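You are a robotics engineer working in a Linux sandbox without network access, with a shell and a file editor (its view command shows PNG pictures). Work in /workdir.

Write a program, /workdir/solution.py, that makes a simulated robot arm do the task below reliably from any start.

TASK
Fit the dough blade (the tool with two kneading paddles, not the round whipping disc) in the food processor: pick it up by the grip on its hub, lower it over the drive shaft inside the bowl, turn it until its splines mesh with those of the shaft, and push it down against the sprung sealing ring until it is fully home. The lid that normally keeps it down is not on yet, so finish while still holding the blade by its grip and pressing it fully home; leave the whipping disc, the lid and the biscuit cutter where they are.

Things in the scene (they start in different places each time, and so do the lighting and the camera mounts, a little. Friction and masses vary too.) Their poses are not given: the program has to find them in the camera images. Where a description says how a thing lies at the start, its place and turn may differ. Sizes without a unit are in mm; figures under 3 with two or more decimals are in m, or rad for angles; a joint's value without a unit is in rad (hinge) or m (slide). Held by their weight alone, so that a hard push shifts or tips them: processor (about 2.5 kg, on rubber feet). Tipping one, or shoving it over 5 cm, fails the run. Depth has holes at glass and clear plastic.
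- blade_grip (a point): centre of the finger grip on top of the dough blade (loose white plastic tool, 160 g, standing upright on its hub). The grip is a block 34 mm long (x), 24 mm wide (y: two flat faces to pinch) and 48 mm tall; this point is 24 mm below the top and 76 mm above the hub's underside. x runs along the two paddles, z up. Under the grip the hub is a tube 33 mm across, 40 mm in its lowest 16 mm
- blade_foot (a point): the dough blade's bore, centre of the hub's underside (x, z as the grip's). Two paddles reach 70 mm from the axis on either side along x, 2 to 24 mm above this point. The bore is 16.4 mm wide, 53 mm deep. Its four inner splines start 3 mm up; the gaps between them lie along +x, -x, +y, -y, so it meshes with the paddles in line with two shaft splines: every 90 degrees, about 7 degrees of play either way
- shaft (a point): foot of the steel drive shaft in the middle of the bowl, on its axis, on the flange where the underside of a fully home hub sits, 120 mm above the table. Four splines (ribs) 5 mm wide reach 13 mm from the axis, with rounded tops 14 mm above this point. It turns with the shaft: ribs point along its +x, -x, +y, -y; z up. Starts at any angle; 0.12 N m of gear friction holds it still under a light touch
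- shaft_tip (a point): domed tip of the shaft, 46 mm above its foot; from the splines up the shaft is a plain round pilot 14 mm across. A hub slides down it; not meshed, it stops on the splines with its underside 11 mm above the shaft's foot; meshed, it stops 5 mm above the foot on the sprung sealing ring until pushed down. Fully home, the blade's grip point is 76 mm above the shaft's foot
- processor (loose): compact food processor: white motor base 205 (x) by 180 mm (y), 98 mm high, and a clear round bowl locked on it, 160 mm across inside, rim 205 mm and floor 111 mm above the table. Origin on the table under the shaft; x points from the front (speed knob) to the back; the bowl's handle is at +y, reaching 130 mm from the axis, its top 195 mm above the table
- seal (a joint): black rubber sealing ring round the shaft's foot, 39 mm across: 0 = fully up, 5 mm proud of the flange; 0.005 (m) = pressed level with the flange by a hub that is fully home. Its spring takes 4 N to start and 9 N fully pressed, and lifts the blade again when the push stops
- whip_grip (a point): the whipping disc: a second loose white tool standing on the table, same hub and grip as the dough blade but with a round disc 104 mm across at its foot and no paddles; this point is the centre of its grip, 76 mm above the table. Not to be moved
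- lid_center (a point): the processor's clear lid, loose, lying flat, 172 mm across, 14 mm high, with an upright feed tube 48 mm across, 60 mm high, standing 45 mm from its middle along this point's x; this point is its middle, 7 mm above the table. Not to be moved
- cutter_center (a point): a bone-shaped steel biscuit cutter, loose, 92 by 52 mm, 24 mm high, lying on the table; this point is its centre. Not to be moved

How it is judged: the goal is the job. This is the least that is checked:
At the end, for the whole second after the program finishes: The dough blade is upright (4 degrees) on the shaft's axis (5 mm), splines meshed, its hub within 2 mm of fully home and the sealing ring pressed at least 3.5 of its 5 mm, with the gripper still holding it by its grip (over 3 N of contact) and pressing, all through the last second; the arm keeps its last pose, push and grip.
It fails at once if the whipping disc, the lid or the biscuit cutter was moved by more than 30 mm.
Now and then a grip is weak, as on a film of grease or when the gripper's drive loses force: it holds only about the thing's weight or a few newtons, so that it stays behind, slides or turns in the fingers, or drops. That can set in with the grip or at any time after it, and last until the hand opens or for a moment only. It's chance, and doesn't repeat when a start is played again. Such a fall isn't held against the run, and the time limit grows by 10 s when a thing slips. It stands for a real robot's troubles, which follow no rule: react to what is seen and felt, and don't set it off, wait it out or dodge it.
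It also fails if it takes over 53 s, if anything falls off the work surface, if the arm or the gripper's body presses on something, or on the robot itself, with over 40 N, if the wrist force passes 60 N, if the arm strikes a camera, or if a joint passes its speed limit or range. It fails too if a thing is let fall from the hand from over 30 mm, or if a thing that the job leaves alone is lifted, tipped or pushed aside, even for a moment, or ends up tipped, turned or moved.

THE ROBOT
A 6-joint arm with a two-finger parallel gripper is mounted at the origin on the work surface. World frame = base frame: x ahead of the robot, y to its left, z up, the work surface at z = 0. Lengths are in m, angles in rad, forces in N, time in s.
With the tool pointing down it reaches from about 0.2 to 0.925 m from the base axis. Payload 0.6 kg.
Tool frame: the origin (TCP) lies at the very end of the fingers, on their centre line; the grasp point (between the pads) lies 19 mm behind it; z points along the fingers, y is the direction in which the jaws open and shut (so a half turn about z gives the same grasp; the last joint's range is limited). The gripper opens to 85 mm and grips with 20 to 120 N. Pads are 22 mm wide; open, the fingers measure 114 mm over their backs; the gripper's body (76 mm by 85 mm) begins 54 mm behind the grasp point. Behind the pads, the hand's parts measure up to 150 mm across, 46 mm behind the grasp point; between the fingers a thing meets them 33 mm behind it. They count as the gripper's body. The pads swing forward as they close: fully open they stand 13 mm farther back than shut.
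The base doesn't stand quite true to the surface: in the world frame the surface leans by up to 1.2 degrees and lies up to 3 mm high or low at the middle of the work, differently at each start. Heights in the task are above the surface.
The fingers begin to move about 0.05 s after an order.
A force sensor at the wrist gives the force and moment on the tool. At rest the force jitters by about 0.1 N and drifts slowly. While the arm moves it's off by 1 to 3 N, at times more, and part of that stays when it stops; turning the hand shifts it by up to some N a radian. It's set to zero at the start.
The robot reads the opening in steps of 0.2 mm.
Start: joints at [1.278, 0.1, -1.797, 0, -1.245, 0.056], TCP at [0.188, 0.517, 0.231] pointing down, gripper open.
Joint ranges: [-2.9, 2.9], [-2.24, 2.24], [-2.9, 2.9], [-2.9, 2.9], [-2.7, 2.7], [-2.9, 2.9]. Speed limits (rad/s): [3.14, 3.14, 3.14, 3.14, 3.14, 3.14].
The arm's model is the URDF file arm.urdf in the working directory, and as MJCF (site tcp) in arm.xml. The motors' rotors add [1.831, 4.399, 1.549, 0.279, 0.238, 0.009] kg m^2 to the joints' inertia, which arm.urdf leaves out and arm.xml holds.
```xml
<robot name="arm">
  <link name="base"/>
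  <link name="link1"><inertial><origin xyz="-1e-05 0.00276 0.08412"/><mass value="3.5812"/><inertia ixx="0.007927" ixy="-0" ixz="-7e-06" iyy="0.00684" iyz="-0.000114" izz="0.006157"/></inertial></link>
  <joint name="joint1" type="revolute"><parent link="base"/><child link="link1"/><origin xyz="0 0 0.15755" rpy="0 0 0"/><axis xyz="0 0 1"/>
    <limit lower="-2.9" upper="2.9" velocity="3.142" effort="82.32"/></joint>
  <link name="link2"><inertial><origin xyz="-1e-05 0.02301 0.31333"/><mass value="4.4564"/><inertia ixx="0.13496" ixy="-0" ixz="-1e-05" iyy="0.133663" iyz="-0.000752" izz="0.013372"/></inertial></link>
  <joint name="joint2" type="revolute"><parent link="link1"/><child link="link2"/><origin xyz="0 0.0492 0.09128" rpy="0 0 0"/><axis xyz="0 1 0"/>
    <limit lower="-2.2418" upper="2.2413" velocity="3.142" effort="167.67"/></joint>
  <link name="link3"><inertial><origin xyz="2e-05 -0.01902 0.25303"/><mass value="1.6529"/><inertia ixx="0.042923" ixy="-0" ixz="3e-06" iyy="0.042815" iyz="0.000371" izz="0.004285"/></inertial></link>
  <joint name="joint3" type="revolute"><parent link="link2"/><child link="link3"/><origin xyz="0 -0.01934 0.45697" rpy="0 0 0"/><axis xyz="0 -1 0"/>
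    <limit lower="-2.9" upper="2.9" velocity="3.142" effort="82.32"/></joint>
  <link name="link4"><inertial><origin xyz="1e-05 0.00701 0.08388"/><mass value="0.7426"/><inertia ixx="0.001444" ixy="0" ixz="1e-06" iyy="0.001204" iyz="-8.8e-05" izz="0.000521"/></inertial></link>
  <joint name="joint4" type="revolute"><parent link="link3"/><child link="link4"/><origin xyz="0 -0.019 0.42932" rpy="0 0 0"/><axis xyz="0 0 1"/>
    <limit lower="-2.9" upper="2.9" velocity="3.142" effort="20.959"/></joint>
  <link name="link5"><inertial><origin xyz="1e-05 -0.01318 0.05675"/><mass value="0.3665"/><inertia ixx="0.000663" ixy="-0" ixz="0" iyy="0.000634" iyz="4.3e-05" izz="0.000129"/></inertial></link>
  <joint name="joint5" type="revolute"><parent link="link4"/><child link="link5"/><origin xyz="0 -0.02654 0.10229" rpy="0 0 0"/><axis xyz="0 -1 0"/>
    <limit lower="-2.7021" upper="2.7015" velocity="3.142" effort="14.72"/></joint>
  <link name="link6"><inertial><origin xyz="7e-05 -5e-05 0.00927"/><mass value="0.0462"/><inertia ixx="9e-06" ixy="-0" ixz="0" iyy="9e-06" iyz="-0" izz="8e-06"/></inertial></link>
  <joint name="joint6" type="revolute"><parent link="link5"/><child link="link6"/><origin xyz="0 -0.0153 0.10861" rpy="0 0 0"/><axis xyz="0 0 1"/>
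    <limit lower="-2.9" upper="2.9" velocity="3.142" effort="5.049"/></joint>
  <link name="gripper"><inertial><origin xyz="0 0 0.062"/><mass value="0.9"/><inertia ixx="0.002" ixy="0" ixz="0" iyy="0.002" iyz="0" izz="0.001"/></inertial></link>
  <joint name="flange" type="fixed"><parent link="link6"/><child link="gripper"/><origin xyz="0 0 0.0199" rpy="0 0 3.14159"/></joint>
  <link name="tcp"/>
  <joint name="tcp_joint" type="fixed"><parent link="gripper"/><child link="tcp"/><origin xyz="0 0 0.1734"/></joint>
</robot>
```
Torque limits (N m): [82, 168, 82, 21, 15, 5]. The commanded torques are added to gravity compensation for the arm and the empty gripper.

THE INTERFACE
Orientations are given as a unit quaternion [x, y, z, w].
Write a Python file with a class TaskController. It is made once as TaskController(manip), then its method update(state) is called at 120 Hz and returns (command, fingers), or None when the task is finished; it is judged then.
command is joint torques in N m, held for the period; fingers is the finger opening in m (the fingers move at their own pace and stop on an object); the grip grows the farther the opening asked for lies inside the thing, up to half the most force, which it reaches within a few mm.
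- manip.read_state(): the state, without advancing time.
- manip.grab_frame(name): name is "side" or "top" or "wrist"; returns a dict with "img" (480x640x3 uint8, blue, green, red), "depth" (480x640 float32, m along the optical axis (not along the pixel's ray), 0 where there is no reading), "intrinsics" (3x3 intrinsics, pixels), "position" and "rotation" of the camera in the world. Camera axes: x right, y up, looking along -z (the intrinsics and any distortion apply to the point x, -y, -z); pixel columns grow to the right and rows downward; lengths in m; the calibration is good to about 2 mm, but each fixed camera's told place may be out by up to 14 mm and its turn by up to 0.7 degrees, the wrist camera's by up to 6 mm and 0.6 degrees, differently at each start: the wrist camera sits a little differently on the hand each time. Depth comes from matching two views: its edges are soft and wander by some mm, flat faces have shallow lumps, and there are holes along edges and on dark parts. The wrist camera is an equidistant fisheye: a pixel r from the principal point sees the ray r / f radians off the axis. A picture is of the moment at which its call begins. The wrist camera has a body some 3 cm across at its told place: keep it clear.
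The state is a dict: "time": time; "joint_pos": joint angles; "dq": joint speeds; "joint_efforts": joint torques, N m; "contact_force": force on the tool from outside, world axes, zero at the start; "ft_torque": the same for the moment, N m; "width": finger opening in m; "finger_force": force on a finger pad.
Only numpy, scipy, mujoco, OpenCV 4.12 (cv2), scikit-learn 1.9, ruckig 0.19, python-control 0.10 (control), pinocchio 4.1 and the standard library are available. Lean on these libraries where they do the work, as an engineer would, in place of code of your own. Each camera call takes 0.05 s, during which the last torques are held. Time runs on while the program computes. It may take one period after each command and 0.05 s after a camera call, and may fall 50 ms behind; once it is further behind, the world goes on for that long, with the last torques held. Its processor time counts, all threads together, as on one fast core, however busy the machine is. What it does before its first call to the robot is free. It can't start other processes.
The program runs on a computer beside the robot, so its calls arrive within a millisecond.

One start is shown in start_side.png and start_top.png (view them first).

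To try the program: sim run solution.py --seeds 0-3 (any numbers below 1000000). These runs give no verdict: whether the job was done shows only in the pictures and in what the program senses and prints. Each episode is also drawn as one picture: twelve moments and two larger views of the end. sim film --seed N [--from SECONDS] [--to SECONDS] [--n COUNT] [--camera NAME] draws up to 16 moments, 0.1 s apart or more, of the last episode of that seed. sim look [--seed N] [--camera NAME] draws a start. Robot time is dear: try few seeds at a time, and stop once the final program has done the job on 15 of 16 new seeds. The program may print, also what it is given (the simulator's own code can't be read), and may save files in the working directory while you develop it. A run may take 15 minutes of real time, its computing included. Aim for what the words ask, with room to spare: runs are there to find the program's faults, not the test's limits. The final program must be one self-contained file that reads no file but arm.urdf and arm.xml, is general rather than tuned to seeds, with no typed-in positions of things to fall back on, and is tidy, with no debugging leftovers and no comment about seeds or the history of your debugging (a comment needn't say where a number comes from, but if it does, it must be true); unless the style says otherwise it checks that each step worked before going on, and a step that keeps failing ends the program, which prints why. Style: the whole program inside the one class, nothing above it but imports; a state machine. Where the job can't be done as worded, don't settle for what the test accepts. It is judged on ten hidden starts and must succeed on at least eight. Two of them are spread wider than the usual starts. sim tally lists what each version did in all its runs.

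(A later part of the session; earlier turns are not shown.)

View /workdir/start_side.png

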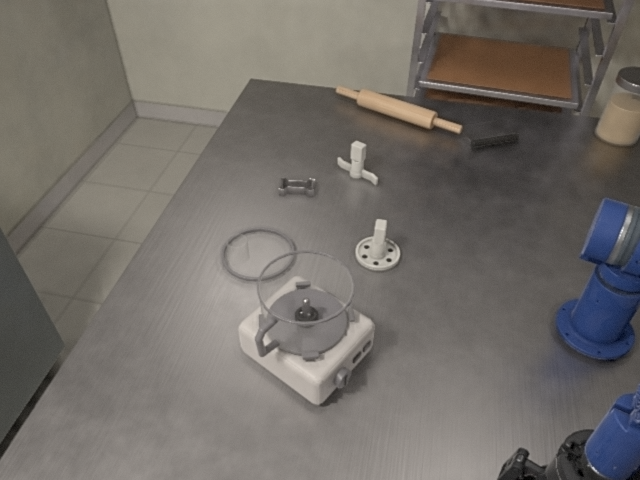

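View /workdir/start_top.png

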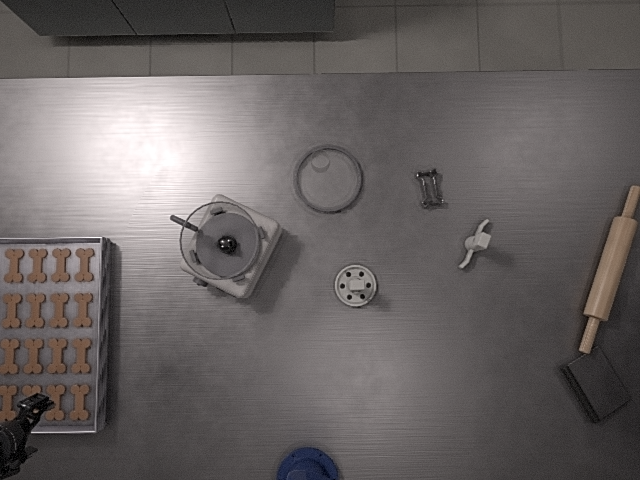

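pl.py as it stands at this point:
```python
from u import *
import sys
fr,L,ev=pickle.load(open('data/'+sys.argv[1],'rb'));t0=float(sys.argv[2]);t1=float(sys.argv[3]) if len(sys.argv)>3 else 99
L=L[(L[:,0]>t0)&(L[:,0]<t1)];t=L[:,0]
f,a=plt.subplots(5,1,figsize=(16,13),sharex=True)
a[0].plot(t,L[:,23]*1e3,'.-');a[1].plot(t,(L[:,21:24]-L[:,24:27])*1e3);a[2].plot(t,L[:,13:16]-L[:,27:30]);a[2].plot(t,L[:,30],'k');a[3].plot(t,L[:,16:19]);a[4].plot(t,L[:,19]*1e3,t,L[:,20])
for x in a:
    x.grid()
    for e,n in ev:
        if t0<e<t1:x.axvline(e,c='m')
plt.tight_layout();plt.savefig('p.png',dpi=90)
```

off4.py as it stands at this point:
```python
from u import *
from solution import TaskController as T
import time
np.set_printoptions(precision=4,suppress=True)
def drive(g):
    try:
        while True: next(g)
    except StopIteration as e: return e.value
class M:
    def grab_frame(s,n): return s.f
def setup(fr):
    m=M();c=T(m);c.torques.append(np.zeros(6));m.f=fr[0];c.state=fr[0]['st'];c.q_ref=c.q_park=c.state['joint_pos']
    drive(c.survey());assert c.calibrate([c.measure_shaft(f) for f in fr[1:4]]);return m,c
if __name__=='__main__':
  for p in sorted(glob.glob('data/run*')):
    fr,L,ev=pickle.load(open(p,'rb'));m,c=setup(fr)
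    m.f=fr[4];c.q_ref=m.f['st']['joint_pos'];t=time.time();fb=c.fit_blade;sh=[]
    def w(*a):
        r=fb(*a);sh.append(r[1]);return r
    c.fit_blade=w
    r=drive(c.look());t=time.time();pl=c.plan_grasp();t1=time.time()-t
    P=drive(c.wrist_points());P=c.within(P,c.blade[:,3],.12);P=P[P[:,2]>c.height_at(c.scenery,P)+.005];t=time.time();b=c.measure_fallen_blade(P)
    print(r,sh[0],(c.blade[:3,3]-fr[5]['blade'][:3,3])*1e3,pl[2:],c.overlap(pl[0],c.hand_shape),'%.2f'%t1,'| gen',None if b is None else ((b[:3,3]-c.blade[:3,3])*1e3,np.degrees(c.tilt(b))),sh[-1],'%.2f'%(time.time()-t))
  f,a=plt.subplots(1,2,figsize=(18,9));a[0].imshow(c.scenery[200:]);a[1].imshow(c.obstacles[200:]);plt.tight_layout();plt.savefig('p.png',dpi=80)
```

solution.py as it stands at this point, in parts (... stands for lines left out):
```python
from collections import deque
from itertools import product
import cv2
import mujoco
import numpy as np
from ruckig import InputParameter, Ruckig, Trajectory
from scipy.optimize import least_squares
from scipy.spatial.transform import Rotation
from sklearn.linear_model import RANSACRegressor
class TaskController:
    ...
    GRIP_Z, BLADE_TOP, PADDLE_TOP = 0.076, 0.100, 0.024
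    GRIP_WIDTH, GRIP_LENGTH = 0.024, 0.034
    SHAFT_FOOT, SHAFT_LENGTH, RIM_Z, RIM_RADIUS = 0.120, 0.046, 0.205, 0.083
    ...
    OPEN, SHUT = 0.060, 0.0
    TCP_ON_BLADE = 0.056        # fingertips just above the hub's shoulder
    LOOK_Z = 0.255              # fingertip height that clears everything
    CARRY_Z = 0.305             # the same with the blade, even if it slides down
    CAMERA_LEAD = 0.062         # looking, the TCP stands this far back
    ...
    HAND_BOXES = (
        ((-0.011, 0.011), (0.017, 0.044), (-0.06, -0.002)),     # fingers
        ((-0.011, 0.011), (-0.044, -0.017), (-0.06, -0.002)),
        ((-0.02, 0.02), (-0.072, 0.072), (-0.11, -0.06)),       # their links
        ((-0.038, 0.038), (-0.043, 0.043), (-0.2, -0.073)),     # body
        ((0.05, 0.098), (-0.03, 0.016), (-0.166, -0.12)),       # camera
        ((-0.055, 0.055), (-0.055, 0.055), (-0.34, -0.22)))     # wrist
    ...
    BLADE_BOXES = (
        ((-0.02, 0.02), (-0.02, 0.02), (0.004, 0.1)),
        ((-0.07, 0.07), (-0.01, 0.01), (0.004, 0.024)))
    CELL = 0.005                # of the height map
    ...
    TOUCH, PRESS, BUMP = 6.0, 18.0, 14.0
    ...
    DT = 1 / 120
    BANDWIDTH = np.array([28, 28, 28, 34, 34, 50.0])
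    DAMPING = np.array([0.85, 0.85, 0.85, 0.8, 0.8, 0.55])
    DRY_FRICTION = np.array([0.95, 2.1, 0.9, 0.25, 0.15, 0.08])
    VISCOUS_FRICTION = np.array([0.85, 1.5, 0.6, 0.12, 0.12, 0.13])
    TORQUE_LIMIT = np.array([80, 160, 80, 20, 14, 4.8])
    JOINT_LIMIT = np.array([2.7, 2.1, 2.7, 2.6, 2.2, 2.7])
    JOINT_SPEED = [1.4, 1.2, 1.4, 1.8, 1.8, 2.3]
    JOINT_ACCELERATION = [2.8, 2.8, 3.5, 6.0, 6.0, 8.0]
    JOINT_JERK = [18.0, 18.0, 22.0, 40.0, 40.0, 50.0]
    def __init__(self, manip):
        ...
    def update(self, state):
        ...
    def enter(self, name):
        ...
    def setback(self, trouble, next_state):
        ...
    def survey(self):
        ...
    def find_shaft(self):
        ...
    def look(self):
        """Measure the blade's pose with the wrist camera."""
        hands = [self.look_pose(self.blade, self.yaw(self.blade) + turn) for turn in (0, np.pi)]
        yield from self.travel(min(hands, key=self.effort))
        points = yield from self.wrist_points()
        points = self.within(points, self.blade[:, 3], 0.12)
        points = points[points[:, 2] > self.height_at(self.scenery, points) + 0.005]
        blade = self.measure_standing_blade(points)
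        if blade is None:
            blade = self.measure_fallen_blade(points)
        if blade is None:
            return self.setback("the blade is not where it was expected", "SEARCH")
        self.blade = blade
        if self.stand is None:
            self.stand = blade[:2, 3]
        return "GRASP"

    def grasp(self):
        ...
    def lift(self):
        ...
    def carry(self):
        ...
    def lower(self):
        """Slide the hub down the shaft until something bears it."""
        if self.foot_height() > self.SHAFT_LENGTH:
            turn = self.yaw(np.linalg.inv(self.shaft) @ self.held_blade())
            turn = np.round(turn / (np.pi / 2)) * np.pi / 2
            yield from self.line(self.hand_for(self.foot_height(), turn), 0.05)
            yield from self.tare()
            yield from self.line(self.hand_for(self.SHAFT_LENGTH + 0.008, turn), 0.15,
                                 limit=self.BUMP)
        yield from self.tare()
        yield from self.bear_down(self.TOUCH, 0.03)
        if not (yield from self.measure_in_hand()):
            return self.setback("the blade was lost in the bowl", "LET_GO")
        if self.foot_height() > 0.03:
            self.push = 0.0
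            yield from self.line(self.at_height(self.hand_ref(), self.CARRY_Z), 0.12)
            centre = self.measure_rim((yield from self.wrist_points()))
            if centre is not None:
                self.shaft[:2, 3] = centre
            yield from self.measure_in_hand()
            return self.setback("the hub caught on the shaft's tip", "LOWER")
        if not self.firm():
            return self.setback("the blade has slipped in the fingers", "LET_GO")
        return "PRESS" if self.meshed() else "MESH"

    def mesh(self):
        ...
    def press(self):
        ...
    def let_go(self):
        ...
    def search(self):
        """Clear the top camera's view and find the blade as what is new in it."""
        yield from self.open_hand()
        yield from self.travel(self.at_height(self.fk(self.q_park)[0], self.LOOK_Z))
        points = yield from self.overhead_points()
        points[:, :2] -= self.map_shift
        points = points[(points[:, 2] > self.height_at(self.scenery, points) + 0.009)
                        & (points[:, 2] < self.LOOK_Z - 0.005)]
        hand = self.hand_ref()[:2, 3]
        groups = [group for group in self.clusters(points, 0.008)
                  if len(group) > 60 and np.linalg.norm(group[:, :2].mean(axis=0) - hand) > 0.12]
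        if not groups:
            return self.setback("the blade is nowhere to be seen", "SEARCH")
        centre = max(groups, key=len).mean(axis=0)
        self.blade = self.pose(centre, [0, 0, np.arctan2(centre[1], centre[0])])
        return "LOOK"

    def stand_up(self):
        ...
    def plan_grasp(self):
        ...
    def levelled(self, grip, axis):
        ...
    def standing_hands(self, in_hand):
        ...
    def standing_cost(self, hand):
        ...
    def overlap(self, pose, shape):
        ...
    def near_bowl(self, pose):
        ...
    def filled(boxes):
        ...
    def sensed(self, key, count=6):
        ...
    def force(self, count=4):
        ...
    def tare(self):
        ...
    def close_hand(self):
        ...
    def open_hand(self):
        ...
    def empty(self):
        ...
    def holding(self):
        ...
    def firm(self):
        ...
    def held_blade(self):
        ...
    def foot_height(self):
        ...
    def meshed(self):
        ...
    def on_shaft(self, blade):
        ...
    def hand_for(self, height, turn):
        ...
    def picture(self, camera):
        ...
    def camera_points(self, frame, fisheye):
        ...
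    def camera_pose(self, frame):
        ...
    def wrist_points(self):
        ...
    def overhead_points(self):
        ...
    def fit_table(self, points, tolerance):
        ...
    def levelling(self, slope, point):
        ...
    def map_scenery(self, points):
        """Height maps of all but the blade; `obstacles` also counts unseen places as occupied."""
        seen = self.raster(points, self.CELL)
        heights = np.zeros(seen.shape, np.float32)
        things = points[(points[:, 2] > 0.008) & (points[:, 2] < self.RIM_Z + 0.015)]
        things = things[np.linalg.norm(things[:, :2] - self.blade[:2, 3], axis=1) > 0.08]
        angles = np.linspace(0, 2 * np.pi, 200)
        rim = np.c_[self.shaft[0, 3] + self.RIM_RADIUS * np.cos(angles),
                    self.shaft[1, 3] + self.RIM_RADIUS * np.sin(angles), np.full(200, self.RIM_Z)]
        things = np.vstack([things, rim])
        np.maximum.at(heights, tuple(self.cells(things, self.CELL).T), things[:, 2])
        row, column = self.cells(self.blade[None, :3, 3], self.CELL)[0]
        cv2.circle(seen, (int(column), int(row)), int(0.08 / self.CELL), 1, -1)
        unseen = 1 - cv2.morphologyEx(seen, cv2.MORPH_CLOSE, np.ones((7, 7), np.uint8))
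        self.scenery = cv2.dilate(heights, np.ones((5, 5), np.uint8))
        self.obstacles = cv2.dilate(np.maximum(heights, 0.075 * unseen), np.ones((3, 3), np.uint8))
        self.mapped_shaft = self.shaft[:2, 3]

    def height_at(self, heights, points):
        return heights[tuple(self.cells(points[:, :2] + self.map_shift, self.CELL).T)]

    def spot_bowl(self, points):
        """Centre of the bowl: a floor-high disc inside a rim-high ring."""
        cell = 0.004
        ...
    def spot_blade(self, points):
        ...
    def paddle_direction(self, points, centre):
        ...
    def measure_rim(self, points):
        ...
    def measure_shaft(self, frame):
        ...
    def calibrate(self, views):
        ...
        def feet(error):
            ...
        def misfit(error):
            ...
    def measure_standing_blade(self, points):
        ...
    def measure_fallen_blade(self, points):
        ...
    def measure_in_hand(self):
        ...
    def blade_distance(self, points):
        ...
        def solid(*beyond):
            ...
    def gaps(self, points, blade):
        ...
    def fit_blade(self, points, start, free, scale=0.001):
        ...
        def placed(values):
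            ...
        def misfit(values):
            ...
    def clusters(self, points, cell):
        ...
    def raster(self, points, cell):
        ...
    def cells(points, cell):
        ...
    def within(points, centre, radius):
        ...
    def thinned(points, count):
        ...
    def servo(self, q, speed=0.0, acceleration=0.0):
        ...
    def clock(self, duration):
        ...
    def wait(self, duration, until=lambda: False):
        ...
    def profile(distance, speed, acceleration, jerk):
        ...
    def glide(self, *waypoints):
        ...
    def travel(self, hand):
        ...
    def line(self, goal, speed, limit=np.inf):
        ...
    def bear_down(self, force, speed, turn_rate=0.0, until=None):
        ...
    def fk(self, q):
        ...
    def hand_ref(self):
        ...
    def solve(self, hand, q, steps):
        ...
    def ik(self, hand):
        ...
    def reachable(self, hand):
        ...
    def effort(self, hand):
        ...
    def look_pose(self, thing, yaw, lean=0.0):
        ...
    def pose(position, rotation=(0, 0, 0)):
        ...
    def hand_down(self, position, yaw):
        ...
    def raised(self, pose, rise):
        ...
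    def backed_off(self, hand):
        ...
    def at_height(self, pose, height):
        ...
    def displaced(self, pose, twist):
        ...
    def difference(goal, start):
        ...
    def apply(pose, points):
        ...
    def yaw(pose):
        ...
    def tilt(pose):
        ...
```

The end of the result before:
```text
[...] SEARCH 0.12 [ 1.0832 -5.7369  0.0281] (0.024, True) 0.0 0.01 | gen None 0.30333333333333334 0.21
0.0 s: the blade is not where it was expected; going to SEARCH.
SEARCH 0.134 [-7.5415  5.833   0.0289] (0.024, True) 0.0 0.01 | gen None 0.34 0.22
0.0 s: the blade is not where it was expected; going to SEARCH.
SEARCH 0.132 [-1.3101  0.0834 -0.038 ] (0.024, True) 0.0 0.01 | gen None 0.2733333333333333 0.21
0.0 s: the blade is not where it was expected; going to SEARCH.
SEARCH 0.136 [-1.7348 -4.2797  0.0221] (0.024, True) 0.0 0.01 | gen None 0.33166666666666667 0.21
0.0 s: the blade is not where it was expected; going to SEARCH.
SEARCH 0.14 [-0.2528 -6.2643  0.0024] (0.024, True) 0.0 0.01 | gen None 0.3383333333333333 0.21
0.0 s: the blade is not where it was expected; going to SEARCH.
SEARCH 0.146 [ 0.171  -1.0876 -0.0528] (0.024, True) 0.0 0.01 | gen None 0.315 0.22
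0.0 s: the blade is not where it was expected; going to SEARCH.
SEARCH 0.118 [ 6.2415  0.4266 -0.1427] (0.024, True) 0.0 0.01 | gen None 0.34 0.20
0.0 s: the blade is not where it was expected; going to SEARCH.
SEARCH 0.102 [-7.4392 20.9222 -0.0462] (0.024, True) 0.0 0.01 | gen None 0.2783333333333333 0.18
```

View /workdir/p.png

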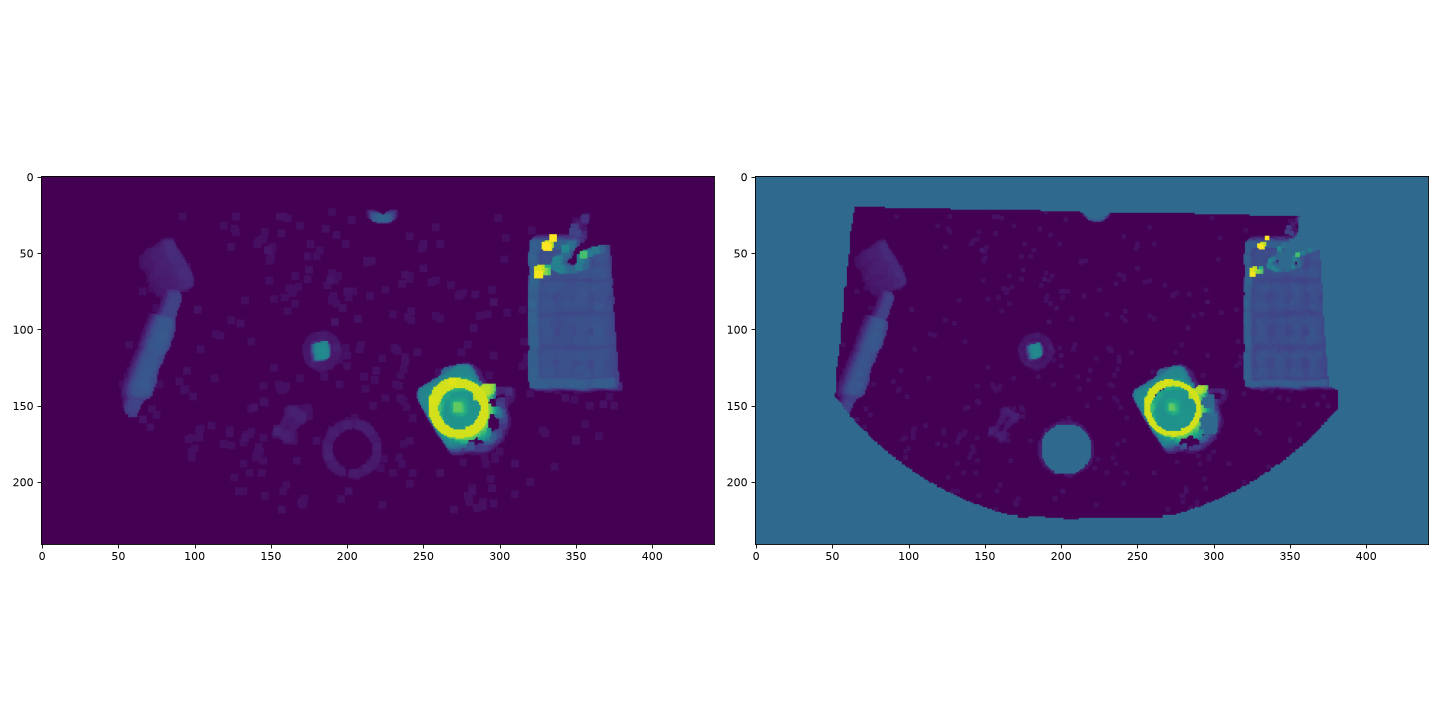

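```bash
cd /workdir; cat > edlib.py <<'E'
s=open('solution.py').read()
def rep(a,b):
    global s
    assert s.count(a)==1,(s.count(a),a); s=s.replace(a,b)
def between(a,b,new):
    global s
    i=s.index(a); j=s.index(b,i); s=s[:i]+new+s[j:]
def save(): open('solution.py','w').write(s)
E
python - <<'E'
from edlib import *
rep("""        points = self.within(points, self.blade[:, 3], 0.12)
        points = points[points[:, 2] > self.height_at(self.scenery, points) + 0.005]
""","""        points = self.not_scenery(self.within(points, self.blade[:, 3], 0.12), 0.005)
""")
rep("""        points = points[(points[:, 2] > self.height_at(self.scenery, points) + 0.009)
                        & (points[:, 2] < self.LOOK_Z - 0.005)]
""","""        points = self.not_scenery(points, 0.01)
""")
rep("    def height_at(self",'''    def not_scenery(self, points, margin):
        """The points that stand above the mapped things but below the looking hand."""
        above = points[:, 2] > self.height_at(self.scenery, points) + margin
        return points[above & (points[:, 2] < self.LOOK_Z - 0.005)]

    def height_at(self''')
rep("""[:2, 3], axis=1) > 0.08]
""","""[:2, 3], axis=1) > 0.08]
        things = np.vstack([group for group in self.clusters(things, self.CELL) if len(group) > 12])
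""")
save()
E
sed -i 's/P=P\[P\[:,2\]>c.height_at(c.scenery,P)+.005\]/P=c.not_scenery(P,.005)/' off4.py; python off4.py
```

```text
GRASP 0.994 [0.0132 0.005  0.0045] (0.024, True) 0.0 0.01 | gen (array([1.9955, 0.5524, 0.022 ]), np.float64(0.1682050402586015)) 0.99 0.21
GRASP 0.986 [0. 0. 0.] (0.024, True) 0.0 0.01 | gen (array([-1.8832,  2.3388,  0.0007]), np.float64(0.6913311544849853)) 0.995 0.20
GRASP 0.994 [0.0158 0.0003 0.0024] (0.024, True) 0.0 0.01 | gen (array([-1.304 , -1.8902, -0.0061]), np.float64(0.8989369307319058)) 0.9933333333333333 0.21
GRASP 0.994 [0. 0. 0.] (0.024, True) 0.0 0.01 | gen (array([0.4809, 1.951 , 0.048 ]), np.float64(0.9494387451683066)) 0.9883333333333333 0.19
GRASP 0.998 [-0.0267  0.0094  0.0045] (0.024, True) 0.0 0.01 | gen (array([-2.3817, -0.5691, -0.057 ]), np.float64(1.8037193643396092)) 0.9916666666666667 0.20
GRASP 0.998 [0. 0. 0.] (0.024, True) 0.0 0.01 | gen (array([-1.2286, -1.9695, -0.0334]), np.float64(0.5876289068276841)) 0.9966666666666667 0.20
GRASP 0.99 [0.0147 0.0082 0.0023] (0.024, True) 0.0 0.01 | gen (array([-2.1167, -0.4365, -0.004 ]), np.float64(1.1302721920404752)) 0.9933333333333333 0.21
GRASP 0.99 [0. 0. 0.] (0.024, True) 0.0 0.01 | gen (array([-2.1891, -0.2407, -0.0169]), np.float64(0.6545751704768165)) 0.9916666666666667 0.20
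GRASP 0.992 [0.0107 0.0071 0.0022] (0.024, True) 0.0 0.01 | gen (array([ 2.7258, -0.5368,  0.0212]), np.float64(0.3846480532577594)) 0.995 0.20
```

```bash
cd /workdir; cat > faulttail.py <<'E'

_Dev = TaskController
class TaskController(_Dev):
    def calibrate(s,v):
        r=super().calibrate(v)
        if 'turn' in FAULT: s.shaft=s.shaft@s.pose([0.003,0,0],[0,0,FAULT['turn']])
        if 'miss' in FAULT: s.shaft=s.shaft@s.pose([0,FAULT['miss'],0])
        return r
    def update(s,st):
        r=super().update(st)
        if r is None: return r
        if s.cur in FAULT and s.visits[s.cur]==1:
            t0,t1,w=FAULT[s.cur]
            if t0<=st['time']-s.ev[-1][0]<t1: return r[0],w
        return r
E
cat > fault.sh <<'E'
{ cat solution.py devtail.py; echo "FAULT=$1"; cat faulttail.py; } > staged.py; sim run staged.py --seeds $2 | cut -c1-330
E
sh fault.sh "{'turn':0.6,'LIFT':(0,9,.026),'PRESS':(0,9,.0238)}" 9
```

```text
seed 9: ran (26.01 s, 0.07 s of it while the program computed)
  peaks (forces smoothed over 0.04 s; joint_speed as a share of its limit): {'wrist_N': 18.98, 'joint_speed': 0.69}
  printed:
    cal [-1.68  1.35 -1.78] [-0.3   0.03  0.04] res 0.04 ribs [-41.26 -41.03 -40.79] shaft [0.49 0.15] blade [ 0.58 -0.11]
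      8.7 GRASP True sh 0.99 ih [-0.8   0.   56.21] sw 0.2 rel [  77.26 -266.65 -120.05] F [-0.17  0.26  2.07] w 23.4 ff 59
      9.3 LIFT True sh 0.99 ih [-0.82  0.   70.94] sw 0.1 rel [  76.88 -266.77 -120.17] F [-0.17  0.26  0.13] w 26.0 ff 0
    10.3 s: the blade did not come along; going to LET_GO.
      15.2 GRASP True sh 1.00 ih [-0.55  0.   56.11] sw 0.3 rel [  77.38 -266.51 -119.96] F [ 0.67 -0.28  2.62] w 23.4 ff 60
      15.9 LIFT True sh 1.00 ih [-0.46  0.   56.16] sw 0.2 rel [  76.71 -266.66 -105.73] F [ 0.09  0.02 -1.7 ] w 23.4 ff 60
      17.5 CARRY True sh 1.00 ih [-0.59  0.   56.02] sw 0.3 rel [ -0.32  -0.28 128.67] F [ 1.13 -0.79 -1.62] w 23.4 ff 60
      21.3 LOWER True sh 0.99 ih [-0.61  0.   56.  ] sw 0.3 rel [-1.33  1.49 11.14] F [-1.7   1.25  6.22] w 23.4 ff 60
      23.1 MESH True sh 1.00 ih [-0.54  0.   56.19] sw 0.2 rel [-1.89  1.68  7.61] F [-0.92  1.25 -0.38] w 23.4 ff 60
      24.6 PRESS True sh 1.00 ih [-0.87  0.   56.02] sw 0.5 rel [-2.19  1.57  0.21] F [-1.58  1.51 19.35] w 23.9 ff 23
    Done: the blade is meshed, held and pressed home.
    run_490_145.pkl SURVEY@0.0 FIND_SHAFT@0.0 LOOK@4.7 GRASP@6.0 LIFT@8.7 LET_GO@10.3 LOOK@11.4 GRASP@12.5 LIFT@15.2 CARRY@15.9 LOWER@17.5 MESH@21.3 PRESS@23.1 DONE@24.7
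seed 9 drawn, picture: /workdir/pics/film_15_9.png
1 run
```

```bash
cd /workdir; sh fault.sh "{'miss':0.011,'PRESS':(0,9,.0244)}" 10; sh fault.sh "{'CARRY':(0.75,0.95,.028)}" 11
```

```text
seed 10: ran (33.27 s, 0.07 s of it while the program computed)
  peaks (forces smoothed over 0.04 s; joint_speed as a share of its limit): {'wrist_N': 22.58, 'joint_speed': 0.69}
  printed:
    cal [3.64 2.62 3.62] [ 0.07 -0.3  -0.24] res 0.04 ribs [-0.98 -1.62 -0.79] shaft [0.64 0.09] blade [ 0.46 -0.32]
      9.0 GRASP True sh 0.99 ih [ 0.04  0.   55.9 ] sw 0.1 rel [-180.5  -425.24 -119.43] F [ 0.34 -0.2   2.88] w 23.4 ff 60
      9.6 LIFT True sh 0.99 ih [ 0.07  0.   56.  ] sw 0.1 rel [-181.07 -424.93 -105.24] F [ 0.02 -0.08 -2.04] w 23.4 ff 60
      11.4 CARRY True sh 0.99 ih [-0.08  0.   55.96] sw 0.2 rel [ -0.08  -0.15 128.73] F [-0.11  0.36 -1.84] w 23.4 ff 60
      13.2 LOWER True sh 0.99 ih [-3.09  0.   55.56] sw 2.5 rel [ 1.07  2.41 80.13] F [-0.52 -1.42  6.07] w 23.4 ff 59
      14.2 LOWER True sh 0.99 ih [-2.68  0.   55.92] sw 2.1 rel [  0.25  13.25 128.58] F [-0.83  0.5  -3.82] w 23.4 ff 59
    14.2 s: the hub caught on the shaft's tip; going to LOWER.
      18.4 LOWER True sh 0.96 ih [-2.74  0.   55.69] sw 2.2 rel [-0.22  0.08  4.57] F [-0.49 -0.07  5.14] w 23.4 ff 59
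    18.4 s: the blade has slipped in the fingers; going to LET_GO.
      22.9 GRASP True sh 0.99 ih [-0.86  0.   56.12] sw 0.2 rel [-0.17  0.05  5.74] F [-0.73  0.15  2.83] w 23.4 ff 59
      24.2 LOWER True sh 0.99 ih [-0.85  0.   56.19] sw 0.2 rel [-0.15  0.04  0.74] F [-0.59 -0.24  6.3 ] w 23.4 ff 60
      25.3 PRESS True sh 1.00 ih [-0.91  0.   52.78] sw 0.3 rel [-0.13  0.09  0.86] F [-1.27 -0.31 19.84] w 24.3 ff 11
    25.3 s: the grip gave way under the push; going to LET_GO.
      29.9 GRASP True sh 1.00 ih [-1.02  0.   56.09] sw 0.2 rel [-1.02  0.32  5.77] F [-0.86 -0.03  2.47] w 23.4 ff 59
      31.0 LOWER True sh 0.99 ih [-1.06  0.   56.02] sw 0.2 rel [-1.01  0.36  0.92] F [-0.49 -0.05  5.81] w 23.4 ff 60
      31.8 PRESS True sh 1.00 ih [-0.84  0.   56.21] sw 0.1 rel [-0.99  0.15  0.62] F [-1.35 -0.34 20.11] w 23.4 ff 62
    Done: the blade is meshed, held and pressed home.
    run_638_087.pkl SURVEY@0.0 FIND_SHAFT@0.0 LOOK@4.8 GRASP@6.2 LIFT@9.0 CARRY@9.6 LOWER@11.4 LOWER@14.2 LET_GO@18.4 LOOK@19.6 GRASP@20.4 LOWER@22.9 PRESS@24.2 LET_GO@25.3 LOOK@26.4 GRASP@27.3 LOWER@29.9 PRESS@31.0 DONE@32.0
seed 10 drawn, picture: /workdir/pics/film_16_10.png
1 run
seed 11: ran (41.19 s, 0.23 s of it while the program computed)
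  peaks (forces smoothed over 0.04 s; joint_speed as a share of its limit): {'wrist_N': 18.17, 'joint_speed': 0.7}
  printed:
    cal [-0.09  3.95  2.62] [0.16 0.41 0.11] res 0.05 ribs [36.2  37.03 37.85] shaft [0.44 0.16] blade [ 0.55 -0.2 ]
      8.9 GRASP True sh 1.00 ih [-0.6   0.   55.99] sw 0.2 rel [ 127.62 -364.74 -119.9 ] F [ 0.57 -0.25  2.76] w 23.4 ff 60
      9.5 LIFT True sh 0.99 ih [-0.81  0.   55.81] sw 0.4 rel [ 127.05 -364.45 -105.46] F [ 0.11  0.03 -1.8 ] w 23.4 ff 60
    11.3 s: the blade was lost on the way; going to SEARCH.
      32.3 GRASP True sh 1.00 ih [-0.83  0.   55.94] sw 0.3 rel [ 127.05 -365.72 -119.78] F [ 0.59 -0.13  2.9 ] w 23.4 ff 60
      32.9 LIFT True sh 1.00 ih [-0.88  0.   55.99] sw 0.3 rel [ 126.33 -365.63 -105.55] F [ 0.1  -0.11 -1.75] w 23.4 ff 59
      34.8 CARRY True sh 1.00 ih [-0.75  0.   55.88] sw 0.2 rel [ -0.24   0.17 128.8 ] F [ 0.22 -0.37 -1.86] w 23.4 ff 59
      38.6 LOWER True sh 0.99 ih [-0.82  0.   56.1 ] sw 0.3 rel [-0.45  0.35  3.99] F [-0.8   0.54  5.27] w 23.4 ff 60
      39.7 PRESS True sh 1.00 ih [-0.96  0.   55.96] sw 0.4 rel [-0.48  0.28  0.42] F [-1.46  1.15 19.35] w 23.4 ff 61
    Done: the blade is meshed, held and pressed home.
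    run_441_162.pkl SURVEY@0.0 FIND_SHAFT@0.0 LOOK@4.7 GRASP@6.1 LIFT@8.9 CARRY@9.5 SEARCH@11.3 LOOK@13.2 GRASP@15.1 STAND_UP@19.5 LET_GO@26.8 LOOK@27.8 GRASP@29.6 LIFT@32.3 CARRY@32.9 LOWER@34.8 PRESS@38.6 DONE@39.9
seed 11 drawn, picture: /workdir/pics/film_17_11.png
1 run
```

```bash
cd /workdir; sim film --seed 11 --from 10 --to 28 --n 16 --camera side; sim film --seed 10 --from 11.3 --to 14 --n 8 --camera side; python pl.py run_638_087.pkl 11.3 14.3; sim tally
```

```text
picture: /workdir/pics/part_0_11.png
picture: /workdir/pics/part_1_10.png
version 1, grab.py: 3 runs, on seeds 0-2; peak wrist force 0 N, highest fall 0 mm, largest shift of a thing to be left alone 0 mm
version 2, probe.py: 2 runs, on seeds 0-1; peak wrist force 4 N, highest fall 0 mm, largest shift of a thing to be left alone 0 mm
version 3, dev.py: 3 runs, on seeds 0-2; peak wrist force 20 N, highest fall 0 mm, largest shift of a thing to be left alone 0 mm
version 4, dev.py: 6 runs, on seeds 3-8; peak wrist force 20 N, highest fall 0 mm, largest shift of a thing to be left alone 0 mm
version 5, staged.py: 1 runs, on seeds 9; peak wrist force 19 N, highest fall 0 mm, largest shift of a thing to be left alone 0 mm
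version 6, staged.py: 1 runs, on seeds 10; peak wrist force 23 N, highest fall 0 mm, largest shift of a thing to be left alone 0 mm
version 7, staged.py: 1 runs, on seeds 11; peak wrist force 18 N, highest fall 182 mm, largest shift of a thing to be left alone 0 mm
The program as it stands hasn't run.
```

View /workdir/pics/part_0_11.png

View /workdir/pics/part_1_10.png

View /workdir/p.png

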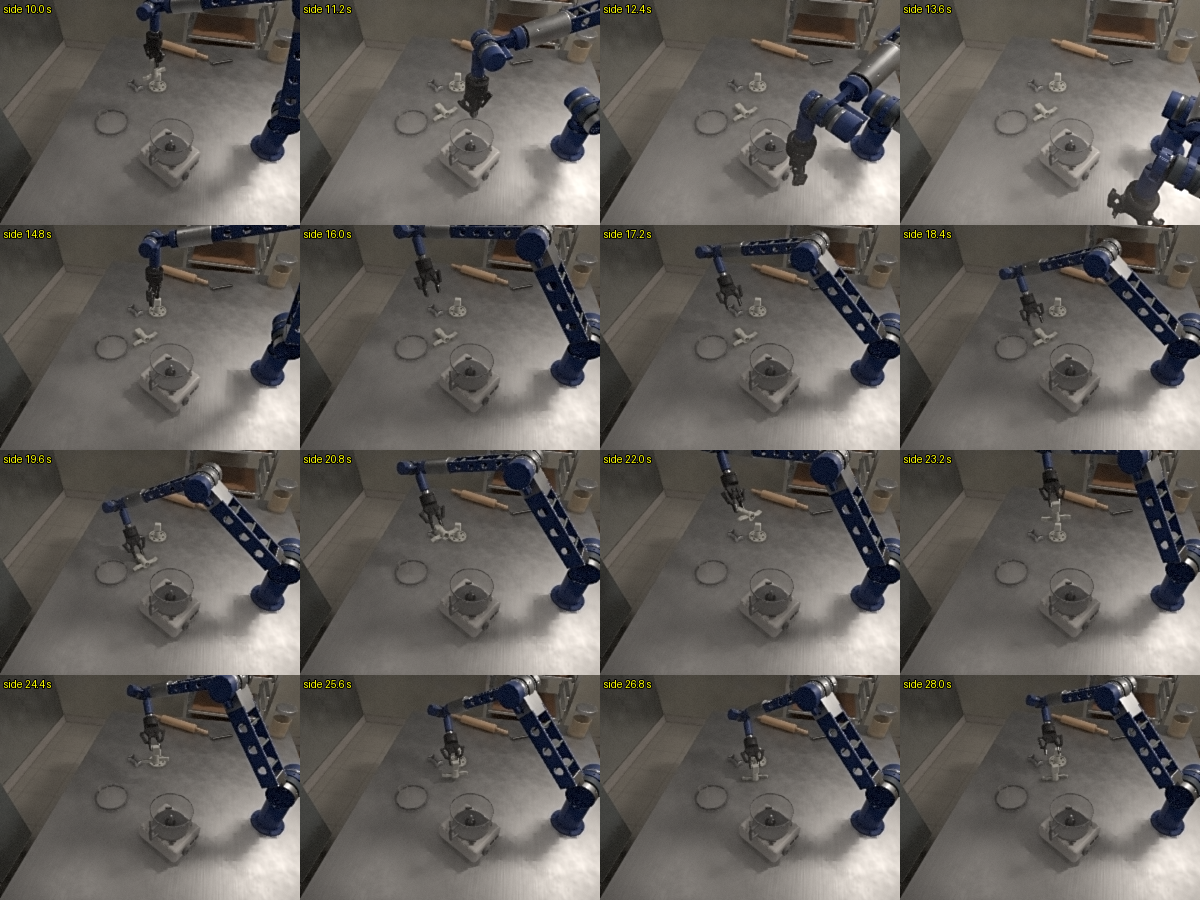

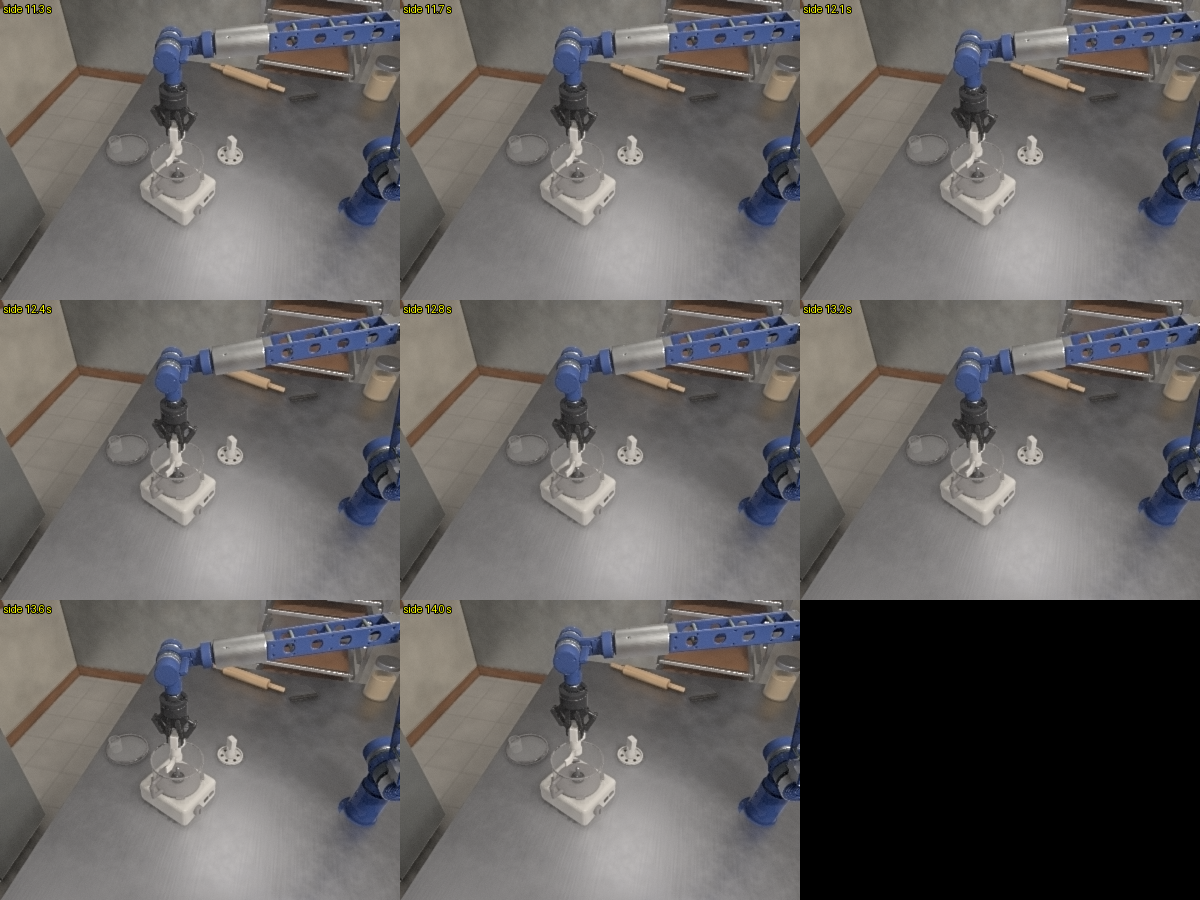

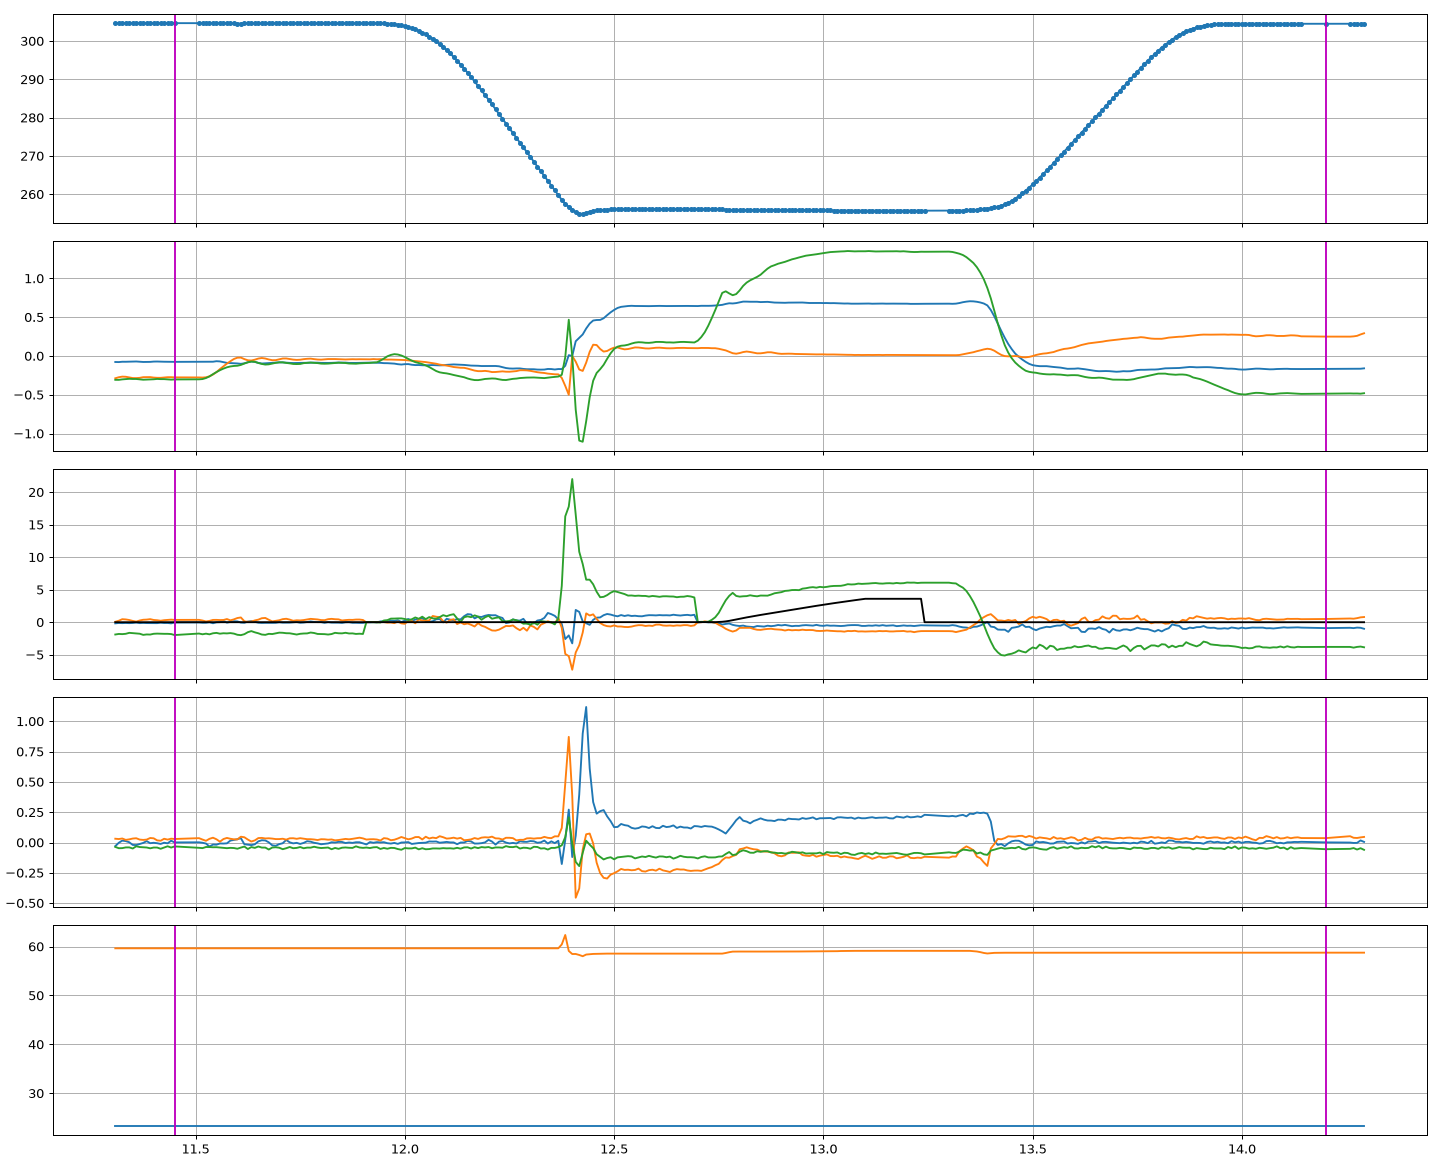

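```bash
cd /workdir; python - <<'E'
from edlib import *
rep("""until something bears it.\"\"\"
""","""until something bears it.\"\"\"
        bumped = False
""")
rep("""            yield from self.line(self.hand_for(self.SHAFT_LENGTH + 0.008, turn), 0.15,
                                 limit=self.BUMP)
        yield from self.tare()
        yield from self.bear_down(self.TOUCH, 0.03)
""","""            bumped = yield from self.line(self.hand_for(self.SHAFT_LENGTH + 0.008, turn), 0.12,
                                          limit=self.BUMP)
        if not bumped:
            yield from self.tare()
            yield from self.bear_down(self.TOUCH, 0.03)
""")
rep("the hub caught on the shaft's tip","the blade caught on the rim or the shaft's tip")
save()
E
sh fault.sh "{'CARRY':(1.15,1.35,.028)}" 12-13; sh fault.sh "{'LOWER':(0.6,0.8,.028)}" 14
```

```text
seed 12: ran (19.62 s, 1.22 s of it while the program computed)
  peaks (forces smoothed over 0.04 s; joint_speed as a share of its limit): {'wrist_N': 5.73, 'joint_speed': 0.69}
  printed:
    cal [ 0.04 -0.96 -4.05] [ 0.13 -0.37  0.06] res 0.07 ribs [-44.07 -43.76 -43.26] shaft [0.45 0.16] blade [ 0.61 -0.3 ]
      9.1 GRASP True sh 1.00 ih [-0.22  0.   55.99] sw 0.2 rel [ 159.93 -472.99 -119.5 ] F [0.46 0.17 2.78] w 23.4 ff 59
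      9.7 LIFT True sh 0.99 ih [-0.18  0.   56.03] sw 0.2 rel [ 159.34 -472.79 -105.34] F [ 0.26 -0.21 -2.14] w 23.4 ff 59
    11.6 s: the blade was lost on the way; going to SEARCH.
    14.9 s: there is no room to reach the blade's grip; going to LOOK.
    16.0 s: there is no room to reach the blade's grip; going to LOOK.
    16.5 s: there is no room to reach the blade's grip; going to LOOK.
    17.0 s: there is no room to reach the blade's grip; going to LOOK.
    17.5 s: there is no room to reach the blade's grip; going to LOOK.
    Giving up after 6 tries of GRASP: there is no room to reach the blade's grip.
    run_453_156.pkl SURVEY@0.0 FIND_SHAFT@0.0 LOOK@4.7 GRASP@6.3 LIFT@9.1 CARRY@9.7 SEARCH@11.6 LOOK@13.5 GRASP@14.9 LOOK@14.9 GRASP@16.0 LOOK@16.0 GRASP@16.5 LOOK@16.5 GRASP@17.0 LOOK@17.0 GRASP@17.5 LOOK@17.5 GRASP@18.1
seed 13: ran (19.26 s, 1.09 s of it while the program computed)
  peaks (forces smoothed over 0.04 s; joint_speed as a share of its limit): {'wrist_N': 5.55, 'joint_speed': 0.69}
  printed:
    cal [-2.03  1.72 -2.85] [-0.27  0.18  0.15] res 0.05 ribs [-22.13 -23.07 -22.14] shaft [0.52 0.25] blade [ 0.58 -0.23]
      8.8 GRASP True sh 1.00 ih [-0.13  0.   56.16] sw 0.4 rel [  48.05 -485.74 -119.82] F [0.28 0.2  1.78] w 23.4 ff 61
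      9.5 LIFT True sh 1.00 ih [ 0.04  0.   56.25] sw 0.2 rel [  47.36 -485.64 -105.66] F [-0.39  0.03 -2.27] w 23.4 ff 60
    11.4 s: the blade was lost on the way; going to SEARCH.
    14.9 s: there is no room to reach the blade's grip; going to LOOK.
    15.8 s: there is no room to reach the blade's grip; going to LOOK.
    16.2 s: there is no room to reach the blade's grip; going to LOOK.
    16.8 s: there is no room to reach the blade's grip; going to LOOK.
    17.2 s: there is no room to reach the blade's grip; going to LOOK.
    Giving up after 6 tries of GRASP: there is no room to reach the blade's grip.
    run_520_247.pkl SURVEY@0.0 FIND_SHAFT@0.0 LOOK@4.6 GRASP@6.1 LIFT@8.8 CARRY@9.5 SEARCH@11.4 LOOK@13.5 GRASP@14.9 LOOK@14.9 GRASP@15.8 LOOK@15.8 GRASP@16.2 LOOK@16.2 GRASP@16.8 LOOK@16.8 GRASP@17.2 LOOK@17.2 GRASP@17.7
seed 12 drawn, picture: /workdir/pics/film_19_12.png
seed 13 drawn, picture: /workdir/pics/film_19_13.png
2 run
seed 14: ran (21.07 s, 0.07 s of it while the program computed)
  peaks (forces smoothed over 0.04 s; joint_speed as a share of its limit): {'wrist_N': 22.21, 'joint_speed': 0.69}
  printed:
    cal [-1.58  3.16 -0.59] [-0.07 -0.31 -0.03] res 0.03 ribs [-44.66 -44.84 -44.83] shaft [0.47 0.29] blade [ 0.42 -0.06]
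      8.7 GRASP True sh 0.99 ih [-0.31  0.   55.84] sw 0.2 rel [ -41.56 -355.52 -119.64] F [0.44 0.28 2.65] w 23.4 ff 59
      9.4 LIFT True sh 0.99 ih [-0.39  0.   56.08] sw 0.3 rel [ -42.25 -355.59 -105.41] F [ 0.2   0.19 -1.7 ] w 23.4 ff 59
      11.2 CARRY True sh 0.99 ih [-0.26  0.   55.9 ] sw 0.2 rel [ -0.3    0.07 128.79] F [ 0.11 -0.18 -1.67] w 23.4 ff 59
      13.0 LOWER False sh -1.00 ih [-0.26  0.   55.9 ] sw 0.2 rel [-0.21  0.41 54.16] F [-0.06 -0.    0.01] w 0.0 ff 0
    13.0 s: the blade was lost in the bowl; going to LET_GO.
      17.7 GRASP True sh 0.99 ih [-0.9   0.   56.19] sw 0.1 rel [-0.29 -0.35  5.44] F [ 0.05 -0.18  2.3 ] w 23.4 ff 60
      18.9 LOWER True sh 0.99 ih [-1.23  0.   55.93] sw 0.4 rel [-0.46 -0.55  0.83] F [-0.39 -0.82  6.01] w 23.4 ff 61
      19.6 PRESS True sh 1.00 ih [-1.12  0.   55.94] sw 0.3 rel [-0.34 -0.49  0.72] F [-1.45 -1.   19.44] w 23.4 ff 63
    Done: the blade is meshed, held and pressed home.
    run_470_288.pkl SURVEY@0.0 FIND_SHAFT@0.0 LOOK@4.5 GRASP@5.9 LIFT@8.7 CARRY@9.4 LOWER@11.2 LET_GO@13.0 LOOK@14.3 GRASP@15.1 LOWER@17.7 PRESS@18.9 DONE@19.8
seed 14 drawn, picture: /workdir/pics/film_20_14.png
1 run
```

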